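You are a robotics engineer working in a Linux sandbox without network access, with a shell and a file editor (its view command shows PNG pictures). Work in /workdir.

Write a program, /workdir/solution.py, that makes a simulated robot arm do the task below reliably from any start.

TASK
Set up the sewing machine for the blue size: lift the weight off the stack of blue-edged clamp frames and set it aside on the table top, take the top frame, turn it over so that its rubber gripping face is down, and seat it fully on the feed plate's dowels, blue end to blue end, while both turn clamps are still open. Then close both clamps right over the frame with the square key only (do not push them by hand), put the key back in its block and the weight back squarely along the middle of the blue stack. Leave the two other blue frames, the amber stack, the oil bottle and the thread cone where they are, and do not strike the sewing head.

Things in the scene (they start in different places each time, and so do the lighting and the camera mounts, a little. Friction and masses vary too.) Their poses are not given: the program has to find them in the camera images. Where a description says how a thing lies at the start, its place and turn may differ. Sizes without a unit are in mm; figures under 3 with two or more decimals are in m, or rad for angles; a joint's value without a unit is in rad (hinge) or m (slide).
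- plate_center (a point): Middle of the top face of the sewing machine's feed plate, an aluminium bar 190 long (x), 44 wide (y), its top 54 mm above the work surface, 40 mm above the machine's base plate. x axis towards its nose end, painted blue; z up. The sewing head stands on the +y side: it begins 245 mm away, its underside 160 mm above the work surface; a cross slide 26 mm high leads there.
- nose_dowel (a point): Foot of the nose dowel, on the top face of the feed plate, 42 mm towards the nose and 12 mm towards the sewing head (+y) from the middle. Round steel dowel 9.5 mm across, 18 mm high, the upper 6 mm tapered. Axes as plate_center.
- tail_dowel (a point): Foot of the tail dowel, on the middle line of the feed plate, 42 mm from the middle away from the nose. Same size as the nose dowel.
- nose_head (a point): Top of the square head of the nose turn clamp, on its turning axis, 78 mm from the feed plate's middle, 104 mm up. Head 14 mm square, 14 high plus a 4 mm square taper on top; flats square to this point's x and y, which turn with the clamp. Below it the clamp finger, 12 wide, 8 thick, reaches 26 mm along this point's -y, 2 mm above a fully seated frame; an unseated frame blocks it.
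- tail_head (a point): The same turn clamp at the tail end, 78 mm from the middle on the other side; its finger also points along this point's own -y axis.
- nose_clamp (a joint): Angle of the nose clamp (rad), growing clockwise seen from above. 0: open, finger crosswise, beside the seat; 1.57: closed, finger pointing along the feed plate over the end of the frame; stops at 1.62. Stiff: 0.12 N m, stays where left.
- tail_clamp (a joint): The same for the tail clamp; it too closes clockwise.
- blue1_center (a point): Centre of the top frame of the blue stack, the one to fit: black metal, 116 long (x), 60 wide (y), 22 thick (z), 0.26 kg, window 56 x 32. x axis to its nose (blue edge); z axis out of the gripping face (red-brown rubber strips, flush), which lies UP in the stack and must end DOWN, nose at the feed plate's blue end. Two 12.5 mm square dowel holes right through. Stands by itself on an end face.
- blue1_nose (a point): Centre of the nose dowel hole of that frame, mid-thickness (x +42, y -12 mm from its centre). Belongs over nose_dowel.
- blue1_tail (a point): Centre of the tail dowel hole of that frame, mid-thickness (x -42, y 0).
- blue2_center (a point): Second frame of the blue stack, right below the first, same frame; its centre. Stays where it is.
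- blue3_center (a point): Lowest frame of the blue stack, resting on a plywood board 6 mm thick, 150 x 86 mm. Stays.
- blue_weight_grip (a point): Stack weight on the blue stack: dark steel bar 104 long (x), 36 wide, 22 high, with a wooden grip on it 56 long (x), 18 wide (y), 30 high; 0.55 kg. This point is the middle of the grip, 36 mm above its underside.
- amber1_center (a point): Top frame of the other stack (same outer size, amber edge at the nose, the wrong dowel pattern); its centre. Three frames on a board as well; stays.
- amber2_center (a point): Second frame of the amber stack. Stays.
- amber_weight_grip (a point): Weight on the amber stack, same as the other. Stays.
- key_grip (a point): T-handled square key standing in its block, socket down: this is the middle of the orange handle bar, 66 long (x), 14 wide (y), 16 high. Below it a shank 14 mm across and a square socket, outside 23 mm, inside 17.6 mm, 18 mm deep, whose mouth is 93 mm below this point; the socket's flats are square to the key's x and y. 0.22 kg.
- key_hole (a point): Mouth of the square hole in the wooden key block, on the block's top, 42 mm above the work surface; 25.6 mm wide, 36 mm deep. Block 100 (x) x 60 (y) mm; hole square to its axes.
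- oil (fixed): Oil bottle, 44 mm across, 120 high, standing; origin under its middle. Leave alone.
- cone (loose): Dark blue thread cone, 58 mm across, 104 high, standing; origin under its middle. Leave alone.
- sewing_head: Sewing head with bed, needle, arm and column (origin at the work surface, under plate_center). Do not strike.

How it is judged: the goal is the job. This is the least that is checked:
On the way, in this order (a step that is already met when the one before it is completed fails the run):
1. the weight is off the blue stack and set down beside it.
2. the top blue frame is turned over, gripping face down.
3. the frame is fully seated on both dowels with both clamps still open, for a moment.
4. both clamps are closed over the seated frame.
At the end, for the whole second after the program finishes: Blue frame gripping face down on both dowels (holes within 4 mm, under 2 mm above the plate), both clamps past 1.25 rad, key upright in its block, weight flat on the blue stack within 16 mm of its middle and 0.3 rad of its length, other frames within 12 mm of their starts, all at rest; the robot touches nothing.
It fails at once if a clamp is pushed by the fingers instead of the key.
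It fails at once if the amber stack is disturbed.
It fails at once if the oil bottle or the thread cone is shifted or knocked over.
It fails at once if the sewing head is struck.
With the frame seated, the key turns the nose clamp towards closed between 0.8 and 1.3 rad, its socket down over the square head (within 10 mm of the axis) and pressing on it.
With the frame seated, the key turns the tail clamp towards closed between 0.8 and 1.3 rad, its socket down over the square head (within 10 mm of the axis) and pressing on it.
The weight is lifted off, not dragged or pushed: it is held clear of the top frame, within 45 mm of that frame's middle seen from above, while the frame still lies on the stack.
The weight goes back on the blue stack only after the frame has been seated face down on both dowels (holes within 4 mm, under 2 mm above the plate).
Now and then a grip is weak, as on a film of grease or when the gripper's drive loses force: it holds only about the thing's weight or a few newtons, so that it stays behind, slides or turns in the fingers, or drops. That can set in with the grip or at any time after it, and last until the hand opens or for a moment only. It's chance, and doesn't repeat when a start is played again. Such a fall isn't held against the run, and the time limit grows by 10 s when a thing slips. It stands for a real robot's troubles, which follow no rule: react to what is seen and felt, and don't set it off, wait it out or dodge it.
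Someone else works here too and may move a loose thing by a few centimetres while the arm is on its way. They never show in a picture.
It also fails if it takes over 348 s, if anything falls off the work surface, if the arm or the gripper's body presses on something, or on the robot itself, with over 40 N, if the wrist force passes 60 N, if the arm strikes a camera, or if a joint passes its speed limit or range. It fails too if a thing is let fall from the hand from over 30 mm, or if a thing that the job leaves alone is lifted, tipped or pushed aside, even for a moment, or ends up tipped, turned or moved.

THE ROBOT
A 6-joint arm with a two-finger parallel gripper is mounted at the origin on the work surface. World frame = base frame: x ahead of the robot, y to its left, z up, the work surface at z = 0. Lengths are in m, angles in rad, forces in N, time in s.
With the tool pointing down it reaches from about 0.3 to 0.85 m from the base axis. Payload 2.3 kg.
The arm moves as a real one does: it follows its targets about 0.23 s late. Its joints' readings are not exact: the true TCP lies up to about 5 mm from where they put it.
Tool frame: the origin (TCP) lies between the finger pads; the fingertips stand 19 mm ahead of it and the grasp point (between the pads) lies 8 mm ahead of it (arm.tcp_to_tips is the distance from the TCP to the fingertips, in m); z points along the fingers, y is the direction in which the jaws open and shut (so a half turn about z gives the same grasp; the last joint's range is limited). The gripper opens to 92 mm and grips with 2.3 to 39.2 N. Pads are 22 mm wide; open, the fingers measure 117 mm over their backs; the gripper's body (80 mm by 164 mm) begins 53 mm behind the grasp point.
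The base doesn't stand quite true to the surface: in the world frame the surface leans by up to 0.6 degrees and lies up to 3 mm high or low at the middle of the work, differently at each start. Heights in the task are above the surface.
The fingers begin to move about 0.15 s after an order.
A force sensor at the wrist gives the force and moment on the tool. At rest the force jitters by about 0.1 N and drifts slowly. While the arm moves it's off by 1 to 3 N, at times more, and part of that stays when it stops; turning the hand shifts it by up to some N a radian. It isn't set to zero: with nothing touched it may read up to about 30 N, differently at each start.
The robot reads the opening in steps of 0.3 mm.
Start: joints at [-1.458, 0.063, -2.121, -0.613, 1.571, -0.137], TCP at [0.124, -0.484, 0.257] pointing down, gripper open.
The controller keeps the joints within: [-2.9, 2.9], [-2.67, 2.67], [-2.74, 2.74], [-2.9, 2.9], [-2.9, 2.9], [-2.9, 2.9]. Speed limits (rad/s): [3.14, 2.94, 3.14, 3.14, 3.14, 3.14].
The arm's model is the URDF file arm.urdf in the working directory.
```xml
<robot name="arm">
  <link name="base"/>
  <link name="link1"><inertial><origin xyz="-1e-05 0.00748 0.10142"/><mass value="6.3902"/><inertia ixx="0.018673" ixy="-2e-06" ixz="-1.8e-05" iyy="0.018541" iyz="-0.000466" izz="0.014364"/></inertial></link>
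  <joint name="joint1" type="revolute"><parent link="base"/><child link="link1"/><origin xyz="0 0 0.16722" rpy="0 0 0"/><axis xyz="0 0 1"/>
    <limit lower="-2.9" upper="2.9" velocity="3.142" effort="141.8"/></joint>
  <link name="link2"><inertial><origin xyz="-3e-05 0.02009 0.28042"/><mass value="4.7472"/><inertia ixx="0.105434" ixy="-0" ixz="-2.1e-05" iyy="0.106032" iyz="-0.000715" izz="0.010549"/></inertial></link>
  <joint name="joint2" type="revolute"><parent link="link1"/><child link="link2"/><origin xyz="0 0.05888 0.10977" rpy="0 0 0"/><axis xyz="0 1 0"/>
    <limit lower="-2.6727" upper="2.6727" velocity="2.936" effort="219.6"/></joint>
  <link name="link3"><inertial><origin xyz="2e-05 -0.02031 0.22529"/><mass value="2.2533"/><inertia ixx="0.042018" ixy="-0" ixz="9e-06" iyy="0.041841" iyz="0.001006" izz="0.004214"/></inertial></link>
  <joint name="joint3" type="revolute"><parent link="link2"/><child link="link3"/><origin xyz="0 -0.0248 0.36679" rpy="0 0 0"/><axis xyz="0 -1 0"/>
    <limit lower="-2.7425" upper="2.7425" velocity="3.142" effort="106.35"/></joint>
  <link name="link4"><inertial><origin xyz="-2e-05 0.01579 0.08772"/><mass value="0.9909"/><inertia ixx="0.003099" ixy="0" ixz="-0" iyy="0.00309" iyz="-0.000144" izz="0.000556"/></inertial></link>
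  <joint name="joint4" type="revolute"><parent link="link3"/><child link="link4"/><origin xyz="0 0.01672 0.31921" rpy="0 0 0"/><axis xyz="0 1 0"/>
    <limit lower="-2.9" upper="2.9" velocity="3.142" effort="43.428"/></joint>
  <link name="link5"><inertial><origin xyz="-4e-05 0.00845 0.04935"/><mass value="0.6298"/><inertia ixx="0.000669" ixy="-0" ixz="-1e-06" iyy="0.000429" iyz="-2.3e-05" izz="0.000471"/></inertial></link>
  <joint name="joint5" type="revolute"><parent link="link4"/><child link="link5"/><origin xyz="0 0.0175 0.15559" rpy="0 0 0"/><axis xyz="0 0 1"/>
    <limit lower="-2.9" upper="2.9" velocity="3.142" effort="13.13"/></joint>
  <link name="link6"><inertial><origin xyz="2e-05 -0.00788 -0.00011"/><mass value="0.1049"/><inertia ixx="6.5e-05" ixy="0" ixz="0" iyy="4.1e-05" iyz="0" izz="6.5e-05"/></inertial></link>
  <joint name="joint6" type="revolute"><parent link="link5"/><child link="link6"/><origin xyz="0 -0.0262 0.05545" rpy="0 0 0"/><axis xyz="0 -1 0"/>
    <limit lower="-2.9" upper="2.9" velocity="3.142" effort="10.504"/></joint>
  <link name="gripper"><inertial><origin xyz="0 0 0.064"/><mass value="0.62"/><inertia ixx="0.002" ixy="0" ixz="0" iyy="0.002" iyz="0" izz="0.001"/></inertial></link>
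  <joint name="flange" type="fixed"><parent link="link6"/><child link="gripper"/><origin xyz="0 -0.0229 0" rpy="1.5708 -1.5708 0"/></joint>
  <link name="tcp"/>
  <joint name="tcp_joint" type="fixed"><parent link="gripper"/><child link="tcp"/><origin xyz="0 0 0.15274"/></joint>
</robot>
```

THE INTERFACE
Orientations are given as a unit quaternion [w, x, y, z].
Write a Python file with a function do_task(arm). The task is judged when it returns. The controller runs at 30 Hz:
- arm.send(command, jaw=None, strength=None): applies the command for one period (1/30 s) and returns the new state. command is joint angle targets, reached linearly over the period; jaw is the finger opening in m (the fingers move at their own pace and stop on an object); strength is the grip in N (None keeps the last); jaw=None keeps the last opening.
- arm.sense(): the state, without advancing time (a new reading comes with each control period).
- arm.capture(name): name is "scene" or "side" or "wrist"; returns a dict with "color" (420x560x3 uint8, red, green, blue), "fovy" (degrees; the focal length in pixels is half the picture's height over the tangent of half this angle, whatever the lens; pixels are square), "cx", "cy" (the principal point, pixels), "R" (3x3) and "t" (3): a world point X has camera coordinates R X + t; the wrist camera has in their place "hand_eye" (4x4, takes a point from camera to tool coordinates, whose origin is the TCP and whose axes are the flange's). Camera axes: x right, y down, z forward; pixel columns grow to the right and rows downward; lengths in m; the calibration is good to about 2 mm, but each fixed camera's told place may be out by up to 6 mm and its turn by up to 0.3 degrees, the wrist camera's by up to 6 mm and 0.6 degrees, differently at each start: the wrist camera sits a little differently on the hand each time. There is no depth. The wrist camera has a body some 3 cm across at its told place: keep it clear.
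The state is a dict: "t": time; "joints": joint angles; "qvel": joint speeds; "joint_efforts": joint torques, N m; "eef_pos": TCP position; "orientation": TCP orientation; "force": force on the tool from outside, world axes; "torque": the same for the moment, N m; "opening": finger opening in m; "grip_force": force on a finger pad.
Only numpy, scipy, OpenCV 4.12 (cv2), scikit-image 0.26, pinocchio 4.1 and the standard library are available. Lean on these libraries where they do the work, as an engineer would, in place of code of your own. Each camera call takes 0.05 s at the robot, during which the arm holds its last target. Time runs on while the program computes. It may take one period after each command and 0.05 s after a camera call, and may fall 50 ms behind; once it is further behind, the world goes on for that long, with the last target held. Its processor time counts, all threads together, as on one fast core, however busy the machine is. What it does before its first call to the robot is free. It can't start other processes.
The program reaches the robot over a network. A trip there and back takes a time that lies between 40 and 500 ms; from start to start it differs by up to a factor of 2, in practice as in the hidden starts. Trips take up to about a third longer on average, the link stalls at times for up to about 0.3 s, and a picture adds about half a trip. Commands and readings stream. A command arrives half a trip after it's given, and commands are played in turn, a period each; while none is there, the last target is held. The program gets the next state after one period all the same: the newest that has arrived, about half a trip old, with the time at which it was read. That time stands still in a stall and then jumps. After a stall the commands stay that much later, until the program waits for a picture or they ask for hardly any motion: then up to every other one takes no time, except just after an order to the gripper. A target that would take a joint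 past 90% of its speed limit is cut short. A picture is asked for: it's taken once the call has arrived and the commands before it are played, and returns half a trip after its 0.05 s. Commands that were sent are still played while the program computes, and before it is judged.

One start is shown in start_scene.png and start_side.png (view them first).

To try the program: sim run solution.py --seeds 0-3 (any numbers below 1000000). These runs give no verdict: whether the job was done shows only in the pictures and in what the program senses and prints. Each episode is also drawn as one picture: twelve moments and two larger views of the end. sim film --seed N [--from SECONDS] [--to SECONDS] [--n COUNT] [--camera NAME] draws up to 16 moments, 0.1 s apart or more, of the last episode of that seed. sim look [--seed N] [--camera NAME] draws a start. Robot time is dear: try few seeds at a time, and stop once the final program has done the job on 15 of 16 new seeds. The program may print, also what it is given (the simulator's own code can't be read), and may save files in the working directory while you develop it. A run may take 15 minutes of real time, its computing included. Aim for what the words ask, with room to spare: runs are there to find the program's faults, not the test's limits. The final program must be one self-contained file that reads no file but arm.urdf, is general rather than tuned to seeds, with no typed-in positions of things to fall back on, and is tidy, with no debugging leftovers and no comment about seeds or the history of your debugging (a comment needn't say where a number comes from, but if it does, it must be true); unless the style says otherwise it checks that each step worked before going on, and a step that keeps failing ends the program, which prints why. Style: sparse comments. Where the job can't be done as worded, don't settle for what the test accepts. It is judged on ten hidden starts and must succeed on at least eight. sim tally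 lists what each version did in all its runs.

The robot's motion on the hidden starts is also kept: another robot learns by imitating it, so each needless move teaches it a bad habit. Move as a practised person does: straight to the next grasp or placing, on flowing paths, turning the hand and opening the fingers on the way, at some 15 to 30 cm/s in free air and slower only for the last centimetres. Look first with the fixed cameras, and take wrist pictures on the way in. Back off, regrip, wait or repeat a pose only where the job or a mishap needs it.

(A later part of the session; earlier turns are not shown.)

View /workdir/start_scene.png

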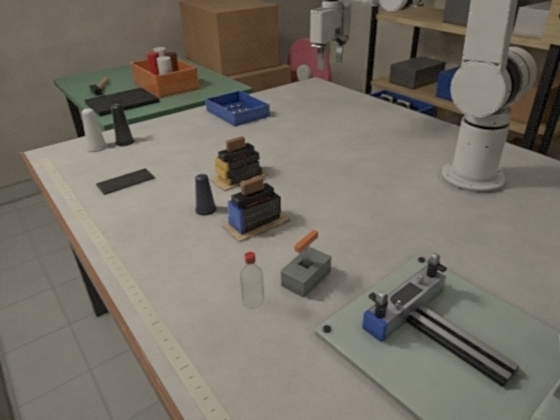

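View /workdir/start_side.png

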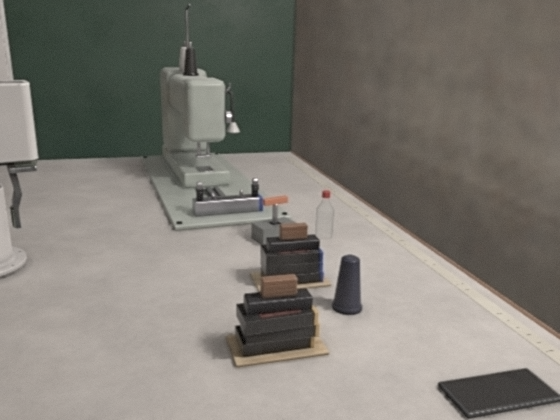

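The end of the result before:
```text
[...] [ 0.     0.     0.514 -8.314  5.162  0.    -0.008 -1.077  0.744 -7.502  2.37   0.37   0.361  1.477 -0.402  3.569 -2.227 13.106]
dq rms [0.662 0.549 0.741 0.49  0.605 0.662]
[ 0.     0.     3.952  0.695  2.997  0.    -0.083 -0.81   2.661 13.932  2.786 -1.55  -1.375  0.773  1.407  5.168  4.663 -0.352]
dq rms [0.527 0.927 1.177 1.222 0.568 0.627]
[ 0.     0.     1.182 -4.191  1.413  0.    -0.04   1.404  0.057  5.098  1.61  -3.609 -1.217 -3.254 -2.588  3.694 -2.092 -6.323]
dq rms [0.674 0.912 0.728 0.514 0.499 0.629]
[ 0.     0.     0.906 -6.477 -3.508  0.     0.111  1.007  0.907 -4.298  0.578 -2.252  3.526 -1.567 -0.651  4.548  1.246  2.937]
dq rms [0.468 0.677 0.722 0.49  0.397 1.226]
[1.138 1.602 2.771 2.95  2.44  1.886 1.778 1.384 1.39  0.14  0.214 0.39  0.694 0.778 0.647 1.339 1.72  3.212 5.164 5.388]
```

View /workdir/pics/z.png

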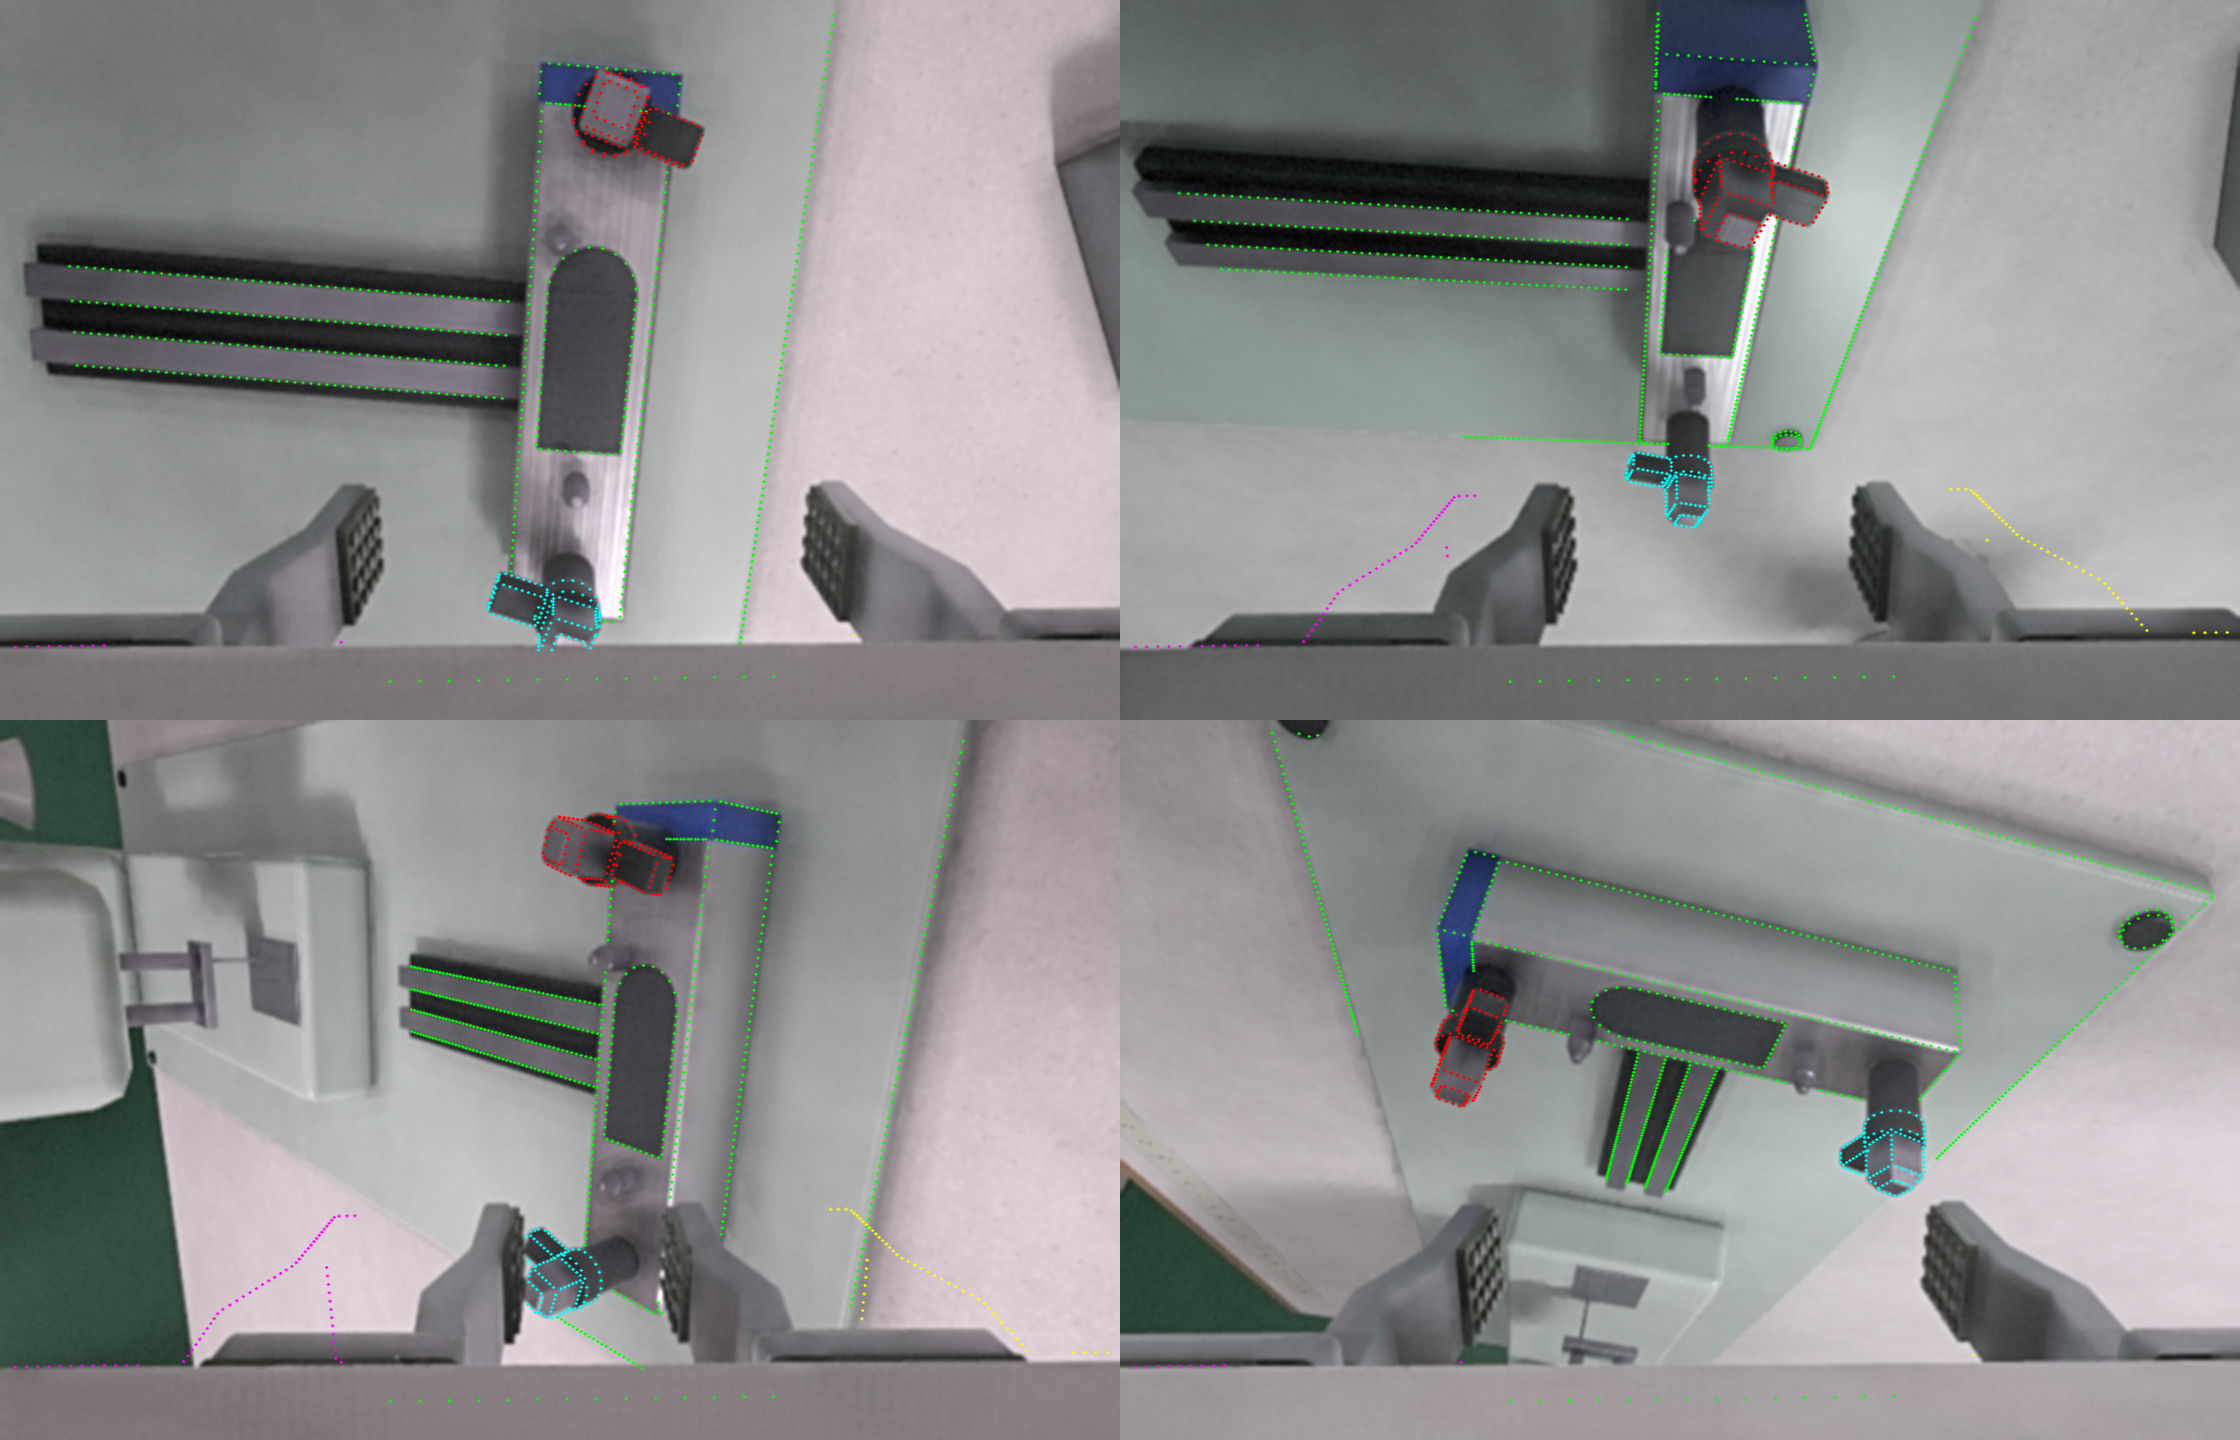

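```bash
cd /workdir; sed -i 's/gs\[ic:ic+10\]=\[1,1,3,5,2,2,2,2,2,2\]/gs[ic:ic+10]=1e-4/; s/e_z=-70,e_x=21.5/e_z=-72,e_x=22.7/; s/t_x=10.6,t_y=8.4,t_z=15,k_y=8.5,k_z=-8.5,m_y=14.5,m_z=-26.3,b_y=12.8,b_z=-41.7,p_x=10.,p_y=2.7,p_z=-9,r_x=-9.1/t_x=9.8,t_y=8.5,t_z=18,k_y=8.5,k_z=-6.5,m_y=14.4,m_z=-24,b_y=12.7,b_z=-39.6,p_x=9.5,p_y=2.7,p_z=-7,r_x=-9.7/' dev/ba2.py
python - <<'E'
s=open('/workdir/dev/ba2.py').read()
s=s.replace("for reach in (12,10,8,6,4,3,3,2,2,2,2):","for it,reach in enumerate((12,10,8,6,4,3,3,2,2,2,2,2)):")
s=s.replace("gap,st=v.nearest_edges(uv,nn,reach)","gap,st=v.nearest_edges(uv,nn,reach if j<4 or it>7 else 20);st=st*(j<4 or it>4)")
s=s.replace("(gap/(reach*.4))","(gap/((reach if j<4 or it>7 else 20)*.4))")
s=s.replace("sheet([draw(r['w'],v,crop=(0,560,0,360)) for v in [r['V'][i] for i in(0,1,3,4)]],2)","""ims=[]
for r in runs:
  for v in r['V'][:2]:
    r['T'][3].anchor=rigid(EY*v.opening/2);r['T'][4].anchor=rigid(-EY*v.opening/2);r['w'].blockers=lambda *a:[];ims.append(draw(r['w'],v,r['T'][3:],crop=(30,530,220,380)))
sheet(ims,2)""")
open('/workdir/dev/ba2.py','w').write(s)
E
python dev/ba2.py .001
```

View /workdir/pics/z.png

```text
[[0.266 0.515 0.271 0.303 0.328 0.447 0.264 0.614 0.464]
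 [0.383 0.53  0.304 0.476 0.367 0.395 0.316 0.665 0.532]
 [0.306 0.61  0.322 0.277 0.305 0.449 0.354 0.682 0.526]
 [0.262 0.312 0.298 0.274 0.267 0.302 0.328 0.309 0.228]]
{'bw': (20.785, 0.025), 'tail': (-94.948, 0.089), 'nose': (95.643, 0.067), 'nw': (21.762, 0.067), 'bl': (83.932, 0.061), 'aw': (14.902, 0.038), 'a0': (-29.894, 0.073), 'a1': (26.025, 0.111), 'bx': (159.091, 0.109), 'by': (-79.603, 0.052), 'bz': (-43.138, 0.109), 'ox': (145.527, 0.14), 'oy': (-62.47, 0.107), 'orr': (8.133, 0.075), 'oh': (-37.532, 0.247), 'r1': (18.266, 0.027), 'r2': (5.78, 0.026), 'rz': (-23.894, 0.123), 'top': (4.617, 0.043), 'hw': (7.156, 0.025), 'fw': (5.54, 0.039), 'fl': (25.674, 0.06), 'hub': (10.772, 0.034), 't_x': (9.764, 0.121), 't_y': (8.473, 0.069), 't_z': (20.329, 0.385), 'k_y': (8.556, 0.063), 'k_z': (-4.21, 0.434), 'm_y': (14.431, 0.061), 'm_z': (-21.931, 0.393), 'b_y': (12.725, 0.064), 'b_z': (-37.396, 0.351), 'p_x': (9.5, 4.0), 'p_y': (2.65, 0.056), 'p_z': (-4.868, 0.372), 'r_x': (-9.658, 0.17), 'r_z': (-9.5, 4.0), 's_y': (2.9, 4.0), 's_z': (-16.5, 4.0), 'u_y': (8.0, 4.0), 'u_z': (-26.0, 4.0), 'e_z': (-67.365, 0.862), 'e_x': (23.904, 0.561), 'c2': (0.0, 0.0), 'c3': (0.0, 0.0), 'c4': (-0.0, 0.0), 'c5': (-0.0, 0.0), 'h1': (-0.0, 0.0), 'h2': (-0.0, 0.0), 'h3': (0.0, 0.0), 'h4': (0.0, 0.0), 'h5': (-0.0, 0.0), 'h6': (0.0, 0.0), 'k1': (0.001, 0.002), 'fs': (-0.0, 0.0)}
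[ 0.     0.    -1.872 -4.194 -3.286  0.     0.047 -3.696  1.356  0.772 -0.132  4.03  -0.118  2.456 -3.249  4.36  -0.615  8.189]
dq rms [0.486 0.716 0.637 0.389 0.473 0.523]
[ 0.     0.     2.649  1.787  7.315  0.    -0.008 -3.593  8.643 13.857 -0.259 -1.087 -1.346 -0.315  3.436  2.755  4.772  0.241]
dq rms [0.745 1.032 1.292 1.377 0.797 0.675]
[ 0.     0.     0.219 -4.548  4.651  0.     0.024 -2.37   5.931  5.509 -0.638 -2.003 -1.279 -4.083 -0.799  2.804 -1.653 -6.246]
dq rms [0.644 0.921 0.891 0.648 0.577 0.664]
[ 0.     0.     2.733 -4.777 -8.493  0.     0.106 -1.94   0.076 -3.172  0.826  0.025  3.544 -2.51   1.215  2.798  1.119  2.972]
dq rms [0.486 0.931 0.601 0.532 0.409 1.107]
[0.98  1.508 2.347 2.95  2.263 1.605 1.446 1.327 1.442 0.132 0.193 0.329 0.66  0.732 0.89  1.197 1.702 3.197 5.198 5.458]
```

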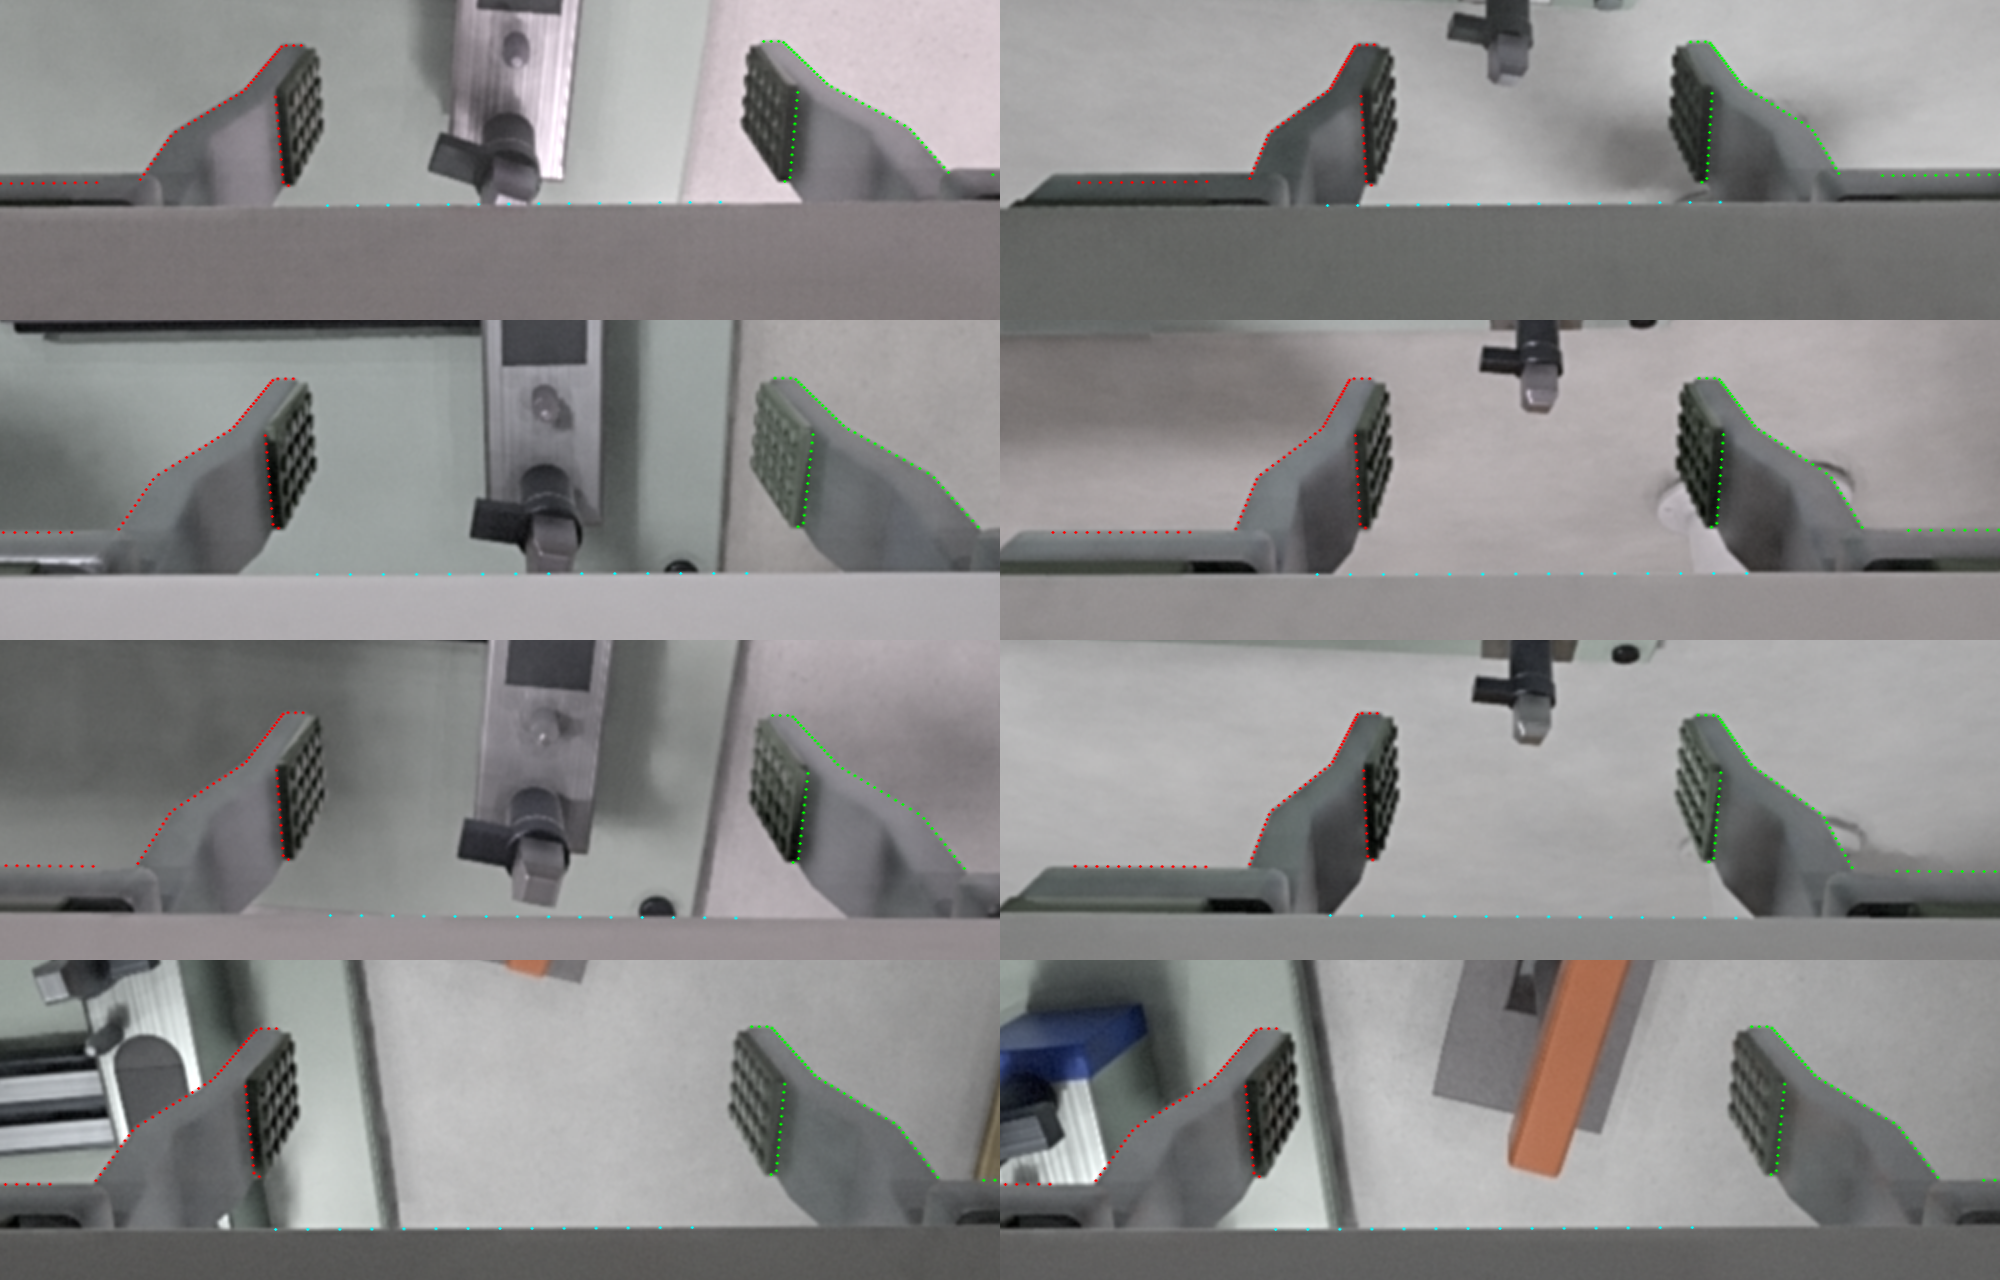

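```bash
cd /workdir; cat > dev/fb.py <<'E'
from lib import *
from scipy.optimize import least_squares
names=dict(t_x=9.76,t_y=8.47,t_z=19,k_y=8.55,k_z=-5.5,m_y=14.4,m_z=-23.2,b_y=12.7,b_z=-38.7,p_y=2.65,p_z=-6.2,r_x=-9.66,e_z=-68.7,e_x=23.9,c_x=9.76,c_z=-38.7)
K=list(names);g0=np.array(list(names.values()),float)
def model(g,op):
    p=types.SimpleNamespace(**dict(zip(K,g)));P=[];D=[];G=[]
    def line(a,b,n,k):
        a,b=np.array(a),np.array(b);u=(np.arange(n)+.7)/(n+.4);P.append(a+u[:,None]*(b-a));D.append(np.tile((b-a)/norm(b-a),(n,1)));G.extend([k]*n)
    for sd in(1,-1):
        T=lambda x,y,z:(x,sd*(y+op*500),z);pl=[T(p.t_x,3.6,p.t_z),T(p.t_x,p.t_y,p.t_z),T(p.t_x,p.k_y,p.k_z),T(p.t_x,p.m_y,p.m_z),T(p.t_x,p.b_y,p.b_z)]
        for k,(a,b,n) in enumerate(zip(pl,pl[1:],(4,12,12,10))):line(a,b,n,k)
        line(T(9.5,p.p_y,p.p_z),T(p.r_x,p.p_y,p.p_z),10,4);line(T(p.r_x,p.p_y,p.p_z),T(p.r_x,.8,p.p_z),2,5);line(T(p.c_x,16,p.c_z),T(p.c_x,26,p.c_z),8,6)
    line((p.e_x,-20,p.e_z),(p.e_x,14,p.e_z),12,7)
    return np.concatenate(P)*MM,np.concatenate(D),np.array(G)
R=[]
for f in sorted(glob.glob('data/g*')):
    d=pickle.load(open(f,'rb'));R.append([View('wrist',d['wrist'],None,.091787)])
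for f,i in(('data/c_5205.pkl',4),('data/c_5620.pkl',2),('data/c_5644.pkl',0),('data/t_5338.pkl',1)):
    R[i]+=[View('wrist',s,None,s['state']['opening']) for s in pickle.load(open(f,'rb'))['shots'] if s['state']['opening']<.09]
X=np.zeros((8,6));g=g0.copy();rng=np.random.default_rng(0)
def geo(v,x,g):
    P,D,G=model(g,v.opening);M=inv(v.mount@nudge(x));Y=carry(M,P);return v.project(Y),v.across(Y,D@M[:3,:3].T),G
for i,r in enumerate(R):
    v=r[0]
    def sc(x,s):
        uv,n,G=geo(v,x,g);return agreement(sample(v.blurred('grain',s),uv[None])[0],n)[G<7].mean()
    for s,a,n in((4,.007,600),(2.5,.002,200),(1,.001,200)):
        c=X[i]+rng.uniform(-a,a,(n,6));X[i]=max(c,key=lambda x:sc(x,s))
for it,reach in enumerate((6,4,4,3,3,2,2)):
    obs=[]
    for i,r in enumerate(R):
        for v in r:
            uv,n,G=geo(v,X[i],g);gap,st=v.nearest_edges(uv,n,reach)
            if it<3:
                g2,s2=v.nearest_edges(uv,n,12);gap[G==7]=g2[G==7];st[G==7]=s2[G==7]*(it>0)
            obs.append((i,v,uv+n*gap[:,None],n,ramp(st,.004,.02)))
    def fun(z):
        x=z[:48].reshape(8,6);gg=z[48:];w=np.ones(len(K))*.1;w[K.index('t_z')]=20;w[K.index('t_x')]=10
        return np.concatenate([((geo(v,x[i],gg)[0]-u)*n).sum(1)*t for i,v,u,n,t in obs]+[(x/([.0035]*3+[.006]*3)).ravel()*.5,(gg-g0)*w])
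    s=least_squares(fun,np.r_[X.ravel(),g],loss='soft_l1',f_scale=.5,x_scale=np.r_[[.001]*48,[1]*len(K)],max_nfev=8);X=s.x[:48].reshape(8,6);g=s.x[48:]
print(X*1000,X.mean(0)*1000);print(dict(zip(K,g.round(2).tolist())))
for i,v,u,n,t in obs:
    uv,_,G=geo(v,X[i],g);e=((uv-u)*n).sum(1);print(i,round(v.opening,3),np.array([np.median(abs(e[G==k])) for k in range(8)]).round(1))
E
python dev/fb.py
```

```text
[[-1.04  -4.354 -1.978 -1.648 -3.154 -5.867]
 [ 3.619 -2.365  0.234  1.668  0.586  3.176]
 [-1.057 -0.23   2.484  1.252  3.185  1.176]
 [-3.248 -3.776  0.83  -1.104  7.055  3.844]
 [-0.189  2.534 -4.225  1.9   -0.811  5.798]
 [-2.236  4.242 -1.261 -3.235  0.86  -5.806]
 [-2.452 -1.343  4.075  0.373  1.955  2.584]
 [ 1.799 -0.139  1.182  3.223 -3.11   4.221]] [-0.601 -0.679  0.168  0.304  0.821  1.141]
{'t_x': 9.76, 't_y': 8.39, 't_z': 19.0, 'k_y': 8.53, 'k_z': -5.69, 'm_y': 14.42, 'm_z': -23.22, 'b_y': 12.71, 'b_z': -39.11, 'p_y': 2.65, 'p_z': -6.03, 'r_x': -9.7, 'e_z': -67.0, 'e_x': 22.99, 'c_x': 18.32, 'c_z': -51.75}
0 0.092 [0.2 0.1 0.2 0.1 0.2 0.1 1.6 0.2]
0 0.06 [0.3 0.1 0.1 0.2 0.2 0.2 0.2 0.2]
0 0.03 [0.3 0.3 0.3 0.3 0.2 0.2 0.1 0.3]
0 0.014 [0.2 0.8 0.3 0.3 0.1 0.2 0.2 0.7]
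0 0.06 [0.3 0.2 0.3 0.1 0.2 0.2 0.3 0.4]
0 0.001 [0.1 0.3 0.4 0.3 0.2 0.3 0.3 0.7]
1 0.092 [0.3 0.1 0.2 0.1 0.1 0.3 1.6 0.3]
1 0.014 [0.  0.3 0.2 0.2 0.1 0.1 0.3 0.8]
1 0.06 [0.2 0.1 0.1 0.1 0.1 0.2 0.1 0.2]
1 0.001 [0.1 0.1 0.3 0.3 0.3 0.1 0.1 0.8]
2 0.092 [0.1 0.1 0.2 0.1 0.2 0.2 1.7 0.2]
2 0.06 [0.2 0.2 0.1 0.1 0.1 0.1 0.  0.7]
2 0.03 [0.3 0.6 0.3 0.1 0.2 0.1 0.1 0.3]
2 0.014 [0.5 0.1 0.2 0.1 0.3 0.1 0.1 0.9]
2 0.06 [0.3 0.1 0.  0.2 0.2 0.1 0.1 0.2]
2 0.001 [0.2 0.1 0.4 0.1 0.3 0.1 0.1 0.8]
3 0.092 [0.2 0.1 0.2 0.  0.1 0.1 1.7 0.2]
4 0.092 [0.  0.1 0.2 0.1 0.1 0.1 0.1 0.6]
4 0.06 [0.1 0.2 0.1 0.3 0.1 0.  0.1 0.4]
4 0.03 [0.1 0.1 0.2 0.3 0.1 0.1 0.3 0.5]
4 0.014 [0.5 0.9 0.4 0.5 0.1 0.5 0.3 0.4]
4 0.06 [0.1 0.6 0.5 0.5 0.1 0.  0.2 0.6]
4 0.001 [0.3 0.1 0.4 0.1 0.7 0.4 0.  0.1]
5 0.092 [0.1 0.1 0.2 0.1 0.1 0.1 1.7 0.1]
6 0.092 [0.3 0.1 0.2 0.1 0.1 0.3 1.7 0.1]
7 0.092 [0.1 0.1 0.2 0.1 0.3 0.  3.  0.1]
```

```bash
cd /workdir; python - <<'E'
p='src/b_shapes.py';s=open(p).read()
a=s.index('def plate_shape');b=s.index('def frame_shape')
s=s[:a]+'''def plate_shape():
    s = Shape(4)
    s.box((-95, 84), (-20.9, 20.9), (-40, 0))
    s.box((84, 95.6), (-21.9, 21.9), (-40, 0), "blue")
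    arch = [(26 + 15 * np.sin(a), 15 * np.cos(a)) for a in np.linspace(0, np.pi, 11)]
    s.path([(-30, 15), *arch, (-30, -15)], 0)
    s.patch((-28, -13, 0), (30, 13, 0), EZ, "dark")
    for x, y in ((42, 12), (-42, 0)):
        s.solid((x - 4, x + 4), (y - 4, y + 4), (0, 18))
    for x in (-145.5, 145.5):
        s.cylinder((x, -62.5), (8.1, 8.1), (-40, -37.5))
    s.pitch = 10
    s.solid((-158, 158), (-78, 520), (-54, -43))
    s.path([(-159.2, 120), (-159.2, -79.6), (159.2, -79.6), (159.2, 120)], -43, closed=False)
    s.solid((-24, 24), (22, 205), (-40, -26))
    for x in (-18.3, -5.8, 5.8, 18.3):
        s.line((x, 28, -24), (x, 190, -24), EZ)
    return s.done()


def clamp_shape():
    """Origin on the turning axis at the plate's top face."""
    s = Shape(2)
    s.box((-7.1, 7.1), (-7.1, 7.1), (32, 46))
    s.rectangle((-4.6, 4.6), (-4.6, 4.6), 50)
    s.solid((-5, 5), (-5, 5), (46, 50))
    s.box((-5.6, 5.6), (-25.7, -9), (24, 32))
    s.cylinder((0, 0), (10.7, 10.7), (24, 32), sides=20)
    s.solid((-7, 7), (-7, 7), (0, 24))
    return s.done()


'''+s[b:]
a=s.index('def solid_shape')
s=s[:a]+'''def bottle_shape():
    s = Shape(4)
    s.cylinder((0, 0), (22, 22), (0, 80))
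    s.cylinder((0, 0), (10, 10), (104, 120), "red")
    s.solid((-18, 18), (-18, 18), (80, 104))
    return s.done()


def solid_shape(*boxes):
    s = Shape()
    for box in boxes:
        s.solid(*box)
    return s.done()


def finger_shape(opening):
    """Outline of the fingers and of the gripper's body as the wrist camera sees it, in the tool frame."""
    s = Shape(2)
    for side in (1, -1):
        def at(x, y, z):
            return x, side * (y + opening / MM / 2), z

        back = [at(9.8, y, z) for y, z in ((3.6, 19), (8.4, 19), (8.5, -5.7), (14.4, -23.2), (12.7, -39.1))]
        for a, b in zip(back, back[1:]):
            s.line(a, b, EX)
        s.line(at(9.5, 2.65, -6), at(-9.7, 2.65, -6), -EZ)
    s.line((23, -20, -67), (23, 14, -67), EX)
    return s.done()


def hand_boxes(opening):
    """Boxes (low and high corner, tool frame) of the fingers, which the body's box follows."""
    half = opening / MM / 2
    boxes = []
    for inner, outer, z in ((0, 9, (-6, 19)), (2, 15, (-52, -6))):
        boxes += [[(-11, half + inner, z[0]), (11, half + outer, z[1])],
                  [(-11, -half - outer, z[0]), (11, -half - inner, z[1])]]
    return np.array(boxes) * MM


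def box_points(boxes, pitch):
    """Points on the surfaces of boxes."""
    points = []
    for low, high in boxes:
        axes = [np.linspace(a, b, int(np.ceil((b - a) / pitch)) + 1) for a, b in zip(low, high)]
        grid = np.stack(np.meshgrid(*axes), -1).reshape(-1, 3)
        points.append(grid[((grid == low) | (grid == high)).any(1)])
    return np.concatenate(points)


PLATE, CLAMP, FRAME, WEIGHT = plate_shape(), clamp_shape(), frame_shape(), weight_shape()
STACK, KEY, BLOCK, CONE, BOTTLE = stack_shape(), key_shape(), block_shape(), cone_shape(), bottle_shape()
SEWING_HEAD = solid_shape(((-130, 130), (215, 560), (-54, 450)))
UNDER_FRAME = solid_shape(((-62, 62), (-34, 34), (-33, -11)), ((-78, 78), (-48, 48), (-39, -33)))
ARM_COLUMN = solid_shape(((-70, 70), (-70, 70), (0, 340)))
BODY_OUTLINE = np.array([[(-25, -82, -135), (25, 82, -67)], [(-20, -110, -67), (20, 110, -52)]]) * MM
BODY_POINTS = box_points(np.array([[(-40, -82, -125), (40, 82, -45)]]) * MM, 20 * MM)
'''
s=s.replace('of the fingers, which the body\'s box follows."""','of the fingers."""')
open(p,'w').write(s)

p='src/d_world.py';s=open(p).read()
s=s.replace('''    def __init__(self, name, shape):
        self.name, self.shape = name, shape
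''','''    def __init__(self, name, shape, berth=0.0):
        self.name, self.shape, self.berth = name, shape, berth
''')
s=s.replace('''BASE, JOINTS = slice(0, 6), slice(6, 12)
CAMERAS = {"wrist": slice(12, 18), "scene": slice(18, 24), "side": slice(24, 30)}''','''BASE, JOINTS, SLACK = slice(0, 6), slice(6, 12), slice(12, 18)
CAMERAS = {"wrist": slice(18, 24), "scene": slice(24, 30), "side": slice(30, 36)}''')
s=s.replace("np.zeros(30)","np.zeros(36)").replace("[0.003] * 6, [3.5","[0.004] * 6, [0] * 6, [3.5")
s=s.replace("q + x[JOINTS])","q + x[JOINTS] + x[SLACK])")
s=s.replace('''        q = CHAIN.inverse(inv(self.base(self.x)) @ T, near + self.x[JOINTS])
        return None if q is None else q - self.x[JOINTS]
''','''        error = self.x[JOINTS] + self.x[SLACK]
        q = CHAIN.inverse(inv(self.base(self.x)) @ T, near + error)
        return None if q is None else q - error

    def arm_moved(self):
        """Part of the joints' error holds only near the pose at which it was seen."""
        self.x[SLACK] = self.P[SLACK] = self.P[:, SLACK] = 0
        self.P[SLACK, SLACK] = np.eye(6) * 0.0012 ** 2
''')
s=s.replace("slots = [BASE, JOINTS, ","slots = [BASE, JOINTS, SLACK, ")
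s=s.replace('''        return [(eye @ self.tool(view.q), hand_boxes(view.opening))] + [
            (eye @ self.pose(t, view.q), t.shape.solids) for t in self.things if t not in but and len(t.shape.solids)]''','''        hand = np.concatenate([hand_boxes(view.opening + 2 * MM) + [[[-MM, -MM, 0], [MM, MM, MM]]], BODY_OUTLINE])
        return [(eye @ self.tool(view.q), hand)] + [
            (eye @ self.pose(t, view.q), t.shape.solids) for t in self.things if t not in but]''')
s=s.replace("hand_boxes(view.opening + 2 * MM) + [[[-MM, -MM, 0], [MM, MM, MM]]]","hand_boxes(view.opening) + [[-MM], [MM]]")
s=s.replace('''        v, information, support = align(view, thing.shape, M, start, S, self.blockers(view, [thing]), reaches)
''','''        blockers = self.blockers(view, [thing]) if len(thing.shape.solids) else []
        v, information, support = align(view, thing.shape, M, start, S, blockers, reaches)
''')
s=s.replace('''    def search(self''','''    def calibrate_wrist(self, view):
        """Finds how the camera sits on the hand from the outline of the fingers."""
        fingers = Thing("fingers", finger_shape(view.opening))
        tool = self.tool(view.q)
        guess, _ = self.search([view], fingers.shape, tool, [9 * MM] * 3 + [0] * 3, axes=tool[:3, :3], count=300)
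        self.put(fingers, np.eye(4), np.zeros(6), HAND)
        self.things.remove(fingers)
        return self.measure(view, fingers, guess, 0.6, (8, 8, 5, 3, 2, 2))

    def search(self''')
s=s.replace("scenes = [(v, inv(self.camera(v)), self.blockers(v, but)) for v in views]","scenes = [(v, inv(self.camera(v)), self.blockers(v, but) if len(shape.solids) else None) for v in views]")
open(p,'w').write(s)
p='src/c_vision.py';s=open(p).read()
s=s.replace("def likeness(view, shape, poses, blockers, sigma, cover=None):","def likeness(view, shape, poses, blockers, sigma):")
s=s.replace('''        shown = shown * view.inside(uv)
        if cover is not None:
            shown = shown * (1 - sample(cover, uv))
        return sample(view.blurred(name, sigma), uv), shown''','''        return sample(view.blurred(name, sigma), uv), shown * view.inside(uv)''')
open(p,'w').write(s)
E
cat > src/e_motion.py <<'E'


# ---------------------------------------------------------------- motion

FREE_SPEED, NEAR_SPEED, CREEP_SPEED = 0.28, 0.14, 0.003
JOINT_SPEED = np.array([1.0, 1.0, 1.2, 1.4, 1.5, 1.8])
SERVO_LEAD = 0.11
WIDE_OPEN = 0.092
GRASP_AHEAD = 8 * MM


class Lost(Mishap):
    """The thing has left the fingers."""


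class Leg:
    """A stretch of path, given as joint angles, run with smooth ends."""

    def __init__(self, qs, length, speed, ease=0.35):
        self.qs = CubicSpline(np.linspace(0, 1, len(qs)), qs - qs[0])
        self.end = qs[-1]
        turning = (np.abs(np.diff(qs, axis=0)).max(0) * (len(qs) - 1) / JOINT_SPEED).max()
        self.cruise = max(length / speed, turning, ease)
        self.ease = min(self.cruise, max(ease, 0.55 * turning / self.cruise))

    def at(self, t):
        def covered(t):
            u = np.clip(t / self.ease, 0, 1)
            return self.ease * (u ** 3 - u ** 4 / 2) + np.maximum(t - self.ease, 0)

        return self.qs((covered(t) - covered(t - self.cruise)) / self.cruise)


def blend(start, legs):
    """Joint angles at each control period, each leg setting off while the one before slows down."""
    begins = [0.0]
    for a, b in zip(legs, legs[1:]):
        begins.append(begins[-1] + a.cruise + a.ease - min(a.ease, b.ease))
    t = np.arange(DT, begins[-1] + legs[-1].cruise + legs[-1].ease + DT, DT)
    return start + sum(leg.at(t - begin) for leg, begin in zip(legs, begins))


class Robot:
    """Moves the arm through the known world and watches the hand while it does."""

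    def __init__(self, arm, world):
        self.arm, self.world = arm, world
        self.state = arm.sense()
        self.q = np.array(self.state["joints"], float)
        self.posture = self.q.copy()
        self.jaw, self.strength = WIDE_OPEN, 15.0
        self.held, self.width = None, 0.0
        self.forces = deque([self.state["force"]], 4)
        self.camera_spot = np.zeros(3)

    @property
    def tool(self):
        return self.world.tool(self.q)

    @property
    def force(self):
        return np.mean(self.forces, 0)

    def send(self, command):
        self.state = self.arm.send(command, self.jaw, self.strength)
        self.forces.append(self.state["force"])

    def wait(self, seconds):
        for _ in range(round(seconds / DT)):
            self.send(self.q)

    def picture(self, name):
        shot = self.arm.capture(name)
        self.state = self.arm.sense()
        self.forces.extend([self.state["force"]] * 4)
        q = np.array(self.state["joints"])
        return View(name, shot, q + 0.5 * (q - self.q), self.state["opening"])

    def look(self):
        self.wait(0.2)
        view = self.picture("wrist")
        self.world.arm_moved()
        self.check_hold()
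        return view

    def check_hold(self):
        if self.held and self.state["opening"] < self.width - 4 * MM:
            raise Lost(f"the {self.held.name} slipped out of the fingers")

    # -- where the hand can go

    def solve(self, T):
        """Joint angles for a tool pose in the arm's usual posture, or None."""
        q = self.posture.copy()
        q[0] = heading(T[:3, 3] - 0.2 * T[:3, 2])
        q[5] = wrap(q[5] + heading(CHAIN.forward(q)[:3, 1]) - heading(T[:3, 1]))
        q = self.world.reach(T, q)
        if q is None:
            return None
        q[5] = wrap(q[5])
        usual = q[2] * self.posture[2] > 0.1 and np.sin(q[4]) * np.sin(self.posture[4]) > 0.2
        return q if usual and (np.abs(q) < CHAIN.limit).all() else None

    def clearances(self, qs, opening, load=None, but=()):
        """Least gap, for each of the joint vectors, to the table and to each thing. load is (shape, grip)."""
        parts = [(box_points(hand_boxes(opening), 13 * MM), 0.0), (BODY_POINTS, 5 * MM),
                 (self.camera_spot[None], 25 * MM)]
        if load:
            parts.append((carry(load[1], box_points(load[0].solids, 20 * MM)), 0.0))
        local = np.concatenate([p for p, _ in parts])
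        radii = np.concatenate([np.full(len(p), r) for p, r in parts] + [np.full(7, 50 * MM)])
        points = []
        for q in qs:
            joint = CHAIN.joints(q)
            links = [np.linspace(joint[2], joint[3], 4)[1:], np.linspace(joint[3], joint[5], 5)[1:]]
            points.append(np.concatenate([carry(self.world.tool(q), local), *links]))
        points = np.array(points)
        gaps = [(points[..., 2] - radii).min(1)]
        for thing in self.world.things:
            if thing in but or thing is self.held:
                continue
            p = carry(inv(self.world.pose(thing)), points)
            gap = np.full(len(points), 0.05)
            low, high = p.min(1), p.max(1)
            for a, b in thing.shape.solids:
                near = (np.maximum(a - high, low - b).max(1) < 0.1)
                if near.any():
                    d = np.maximum(np.maximum(a - p[near], p[near] - b), 0)
                    found = (np.sqrt(np.einsum("...i,...i", d, d)) - radii).min(1) - thing.berth
                    gap[near] = np.minimum(gap[near], found)
            gaps.append(gap)
        return np.array(gaps).T

    def fits(self, T, opening, but=(), load=None, room=1.2 * MM):
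        q = self.solve(T)
        return q if q is not None and self.clearances([q], opening, load, but).min() > room else None

    # -- paths

    def curve(self, start, poses, speed, ease=0.35):
        qs = [start]
        for T in poses:
            qs.append(self.world.reach(T, qs[-1]))
            if qs[-1] is None or (np.abs(qs[-1]) > CHAIN.limit + 0.04).any():
                raise Mishap("a path leaves the arm's reach")
        places = np.array([T[:3, 3] for T in [self.world.tool(start), *poses]])
        return Leg(np.array(qs), norm(np.diff(places, axis=0), axis=1).sum(), speed, ease)

    def line(self, start, goal, speed, ease=0.35):
        T = self.world.tool(start)
        return self.curve(start, [T @ nudge(u * offset(T, goal)) for u in (0.25, 0.5, 0.75, 1)], speed, ease)

    def arch(self, start, end, height):
        a, b = self.world.tool(start)[:3, 3], self.world.tool(end)[:3, 3]
        poses = []
        for u in np.linspace(0, 1, 13)[1:]:
            poses.append(self.world.tool(start + u * (end - start)))
            poses[-1][:3, 3] = a + u * (b - a) + EZ * height * 4 * u * (1 - u)
        return self.curve(start, poses, FREE_SPEED)

    def run(self, path, watch=None, jaws=None):
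        """Plays a path until watch() is true, and returns whether it became so."""
        padded = np.vstack([self.q, path, path[-1]])
        lead = SERVO_LEAD * (padded[2:] - padded[:-2]) / (2 * DT)
        usual = self.force
        for i, q in enumerate(path):
            if jaws and i >= jaws[0]:
                self.jaw = jaws[1]
            self.q = q
            self.send(q + lead[i])
            usual = usual + 0.03 * (self.force - usual)
            if watch and watch():
                self.q = np.array(self.state["joints"])
                return True
            if norm(self.force - usual) > 25:
                self.yield_to_contact()
                raise Mishap("the hand ran into something")
            try:
                self.check_hold()
            except Lost:
                self.brake(padded[i + 1:], lead[i:])
                raise
        return False

    def brake(self, path, lead):
        for u in np.linspace(0.9, 0, 7):
            self.q = self.q + u * (path[1] - path[0])
            self.send(self.q + u * lead[0])

    def yield_to_contact(self):
        goal, start = np.array(self.state["joints"]), self.q
        steps = int(np.abs(goal - start).max() / (1.5 * DT)) + 1
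        for u in np.arange(1, steps + 1) / steps:
            self.q = start + u * (goal - start)
            self.send(self.q)

    def travel(self, goal, leave=(), jaw=None):
        """Leaves by the given shifts, then flows to the goal on the lowest arch that clears everything."""
        end = self.solve(goal)
        if end is None:
            raise Mishap("a pose is out of reach")
        legs, q = [], self.q
        for shift in leave:
            legs.append(self.line(q, shifted(self.world.tool(q), shift), NEAR_SPEED, 0.25))
            q = legs[-1].end
        free = int(sum(leg.cruise for leg in legs) / DT) + (5 if legs else 0)
        load = (self.held.shape, self.world.local(self.held)) if self.held else None
        opening = self.width if self.held else max(self.jaw, jaw or 0)
        needed = np.minimum(15 * MM, self.clearances([q, end], opening, load).min(0) - 3 * MM)
        for height in (0, 0.02, 0.04, 0.07, 0.1, 0.14, 0.2):
            path = blend(self.q, legs + [self.arch(q, end, height)])
            if (self.clearances(path[free::3], opening, load) >= needed).all():
                self.run(path, jaws=None if jaw is None else (free, jaw))
                return
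        raise Mishap("there is no clear path")

    def move(self, stops, watch=None):
        """Straight lines through stops = [(pose, speed)]."""
        legs, q = [], self.q
        for goal, speed in stops:
            legs.append(self.line(q, goal, speed, 0.3 if speed > 0.06 else 0.15))
            q = legs[-1].end
        return self.run(blend(self.q, legs), watch)

    def feeling(self, limit, direction=None):
        """A watch for a force that has grown by limit from now on."""
        before = self.force

        def felt():
            change = np.mean(list(self.forces)[-2:], 0) - before
            return (norm(change) if direction is None else change @ direction) > limit

        return felt

    # -- fingers

    def close(self, width, strength):
        """Closes the fingers and returns whether they stopped on something of that width."""
        self.jaw, self.strength = 0.0, strength
        openings = deque(maxlen=3)
        for _ in range(90):
            self.send(self.q)
            openings.append(self.state["opening"])
            pressing = self.state["grip_force"] > 0.5 and len(openings) == 3 and np.ptp(openings) < 0.4 * MM
            if pressing or openings[-1] < width - 4 * MM:
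                break
        return abs(openings[-1] - width) < 3 * MM

    def open(self, opening):
        self.held, self.jaw = None, opening
        self.wait(0.3)
E
sed -i 's/^from scipy.spatial.transform import Rotation/from scipy.interpolate import CubicSpline\nfrom scipy.spatial.transform import Rotation/' src/a_geom.py
python - <<'E'
import pickle,numpy as np
d=pickle.load(open('/workdir/data/c_5205.pkl','rb'));L=d['log']
o=np.array([s['opening'] for c,s in L]);i=np.argmax(o<.091);print((o[i-2:i+25]*1000).round(1))
E
```

```text
[91.8 91.5 91.  88.1 83.6 78.6 74.4 71.3 66.8 64.2 62.1 60.8 60.5 60.2
 60.2 60.  60.  60.  60.  60.  60.  60.  60.  60.  60.  60.  60. ]
```

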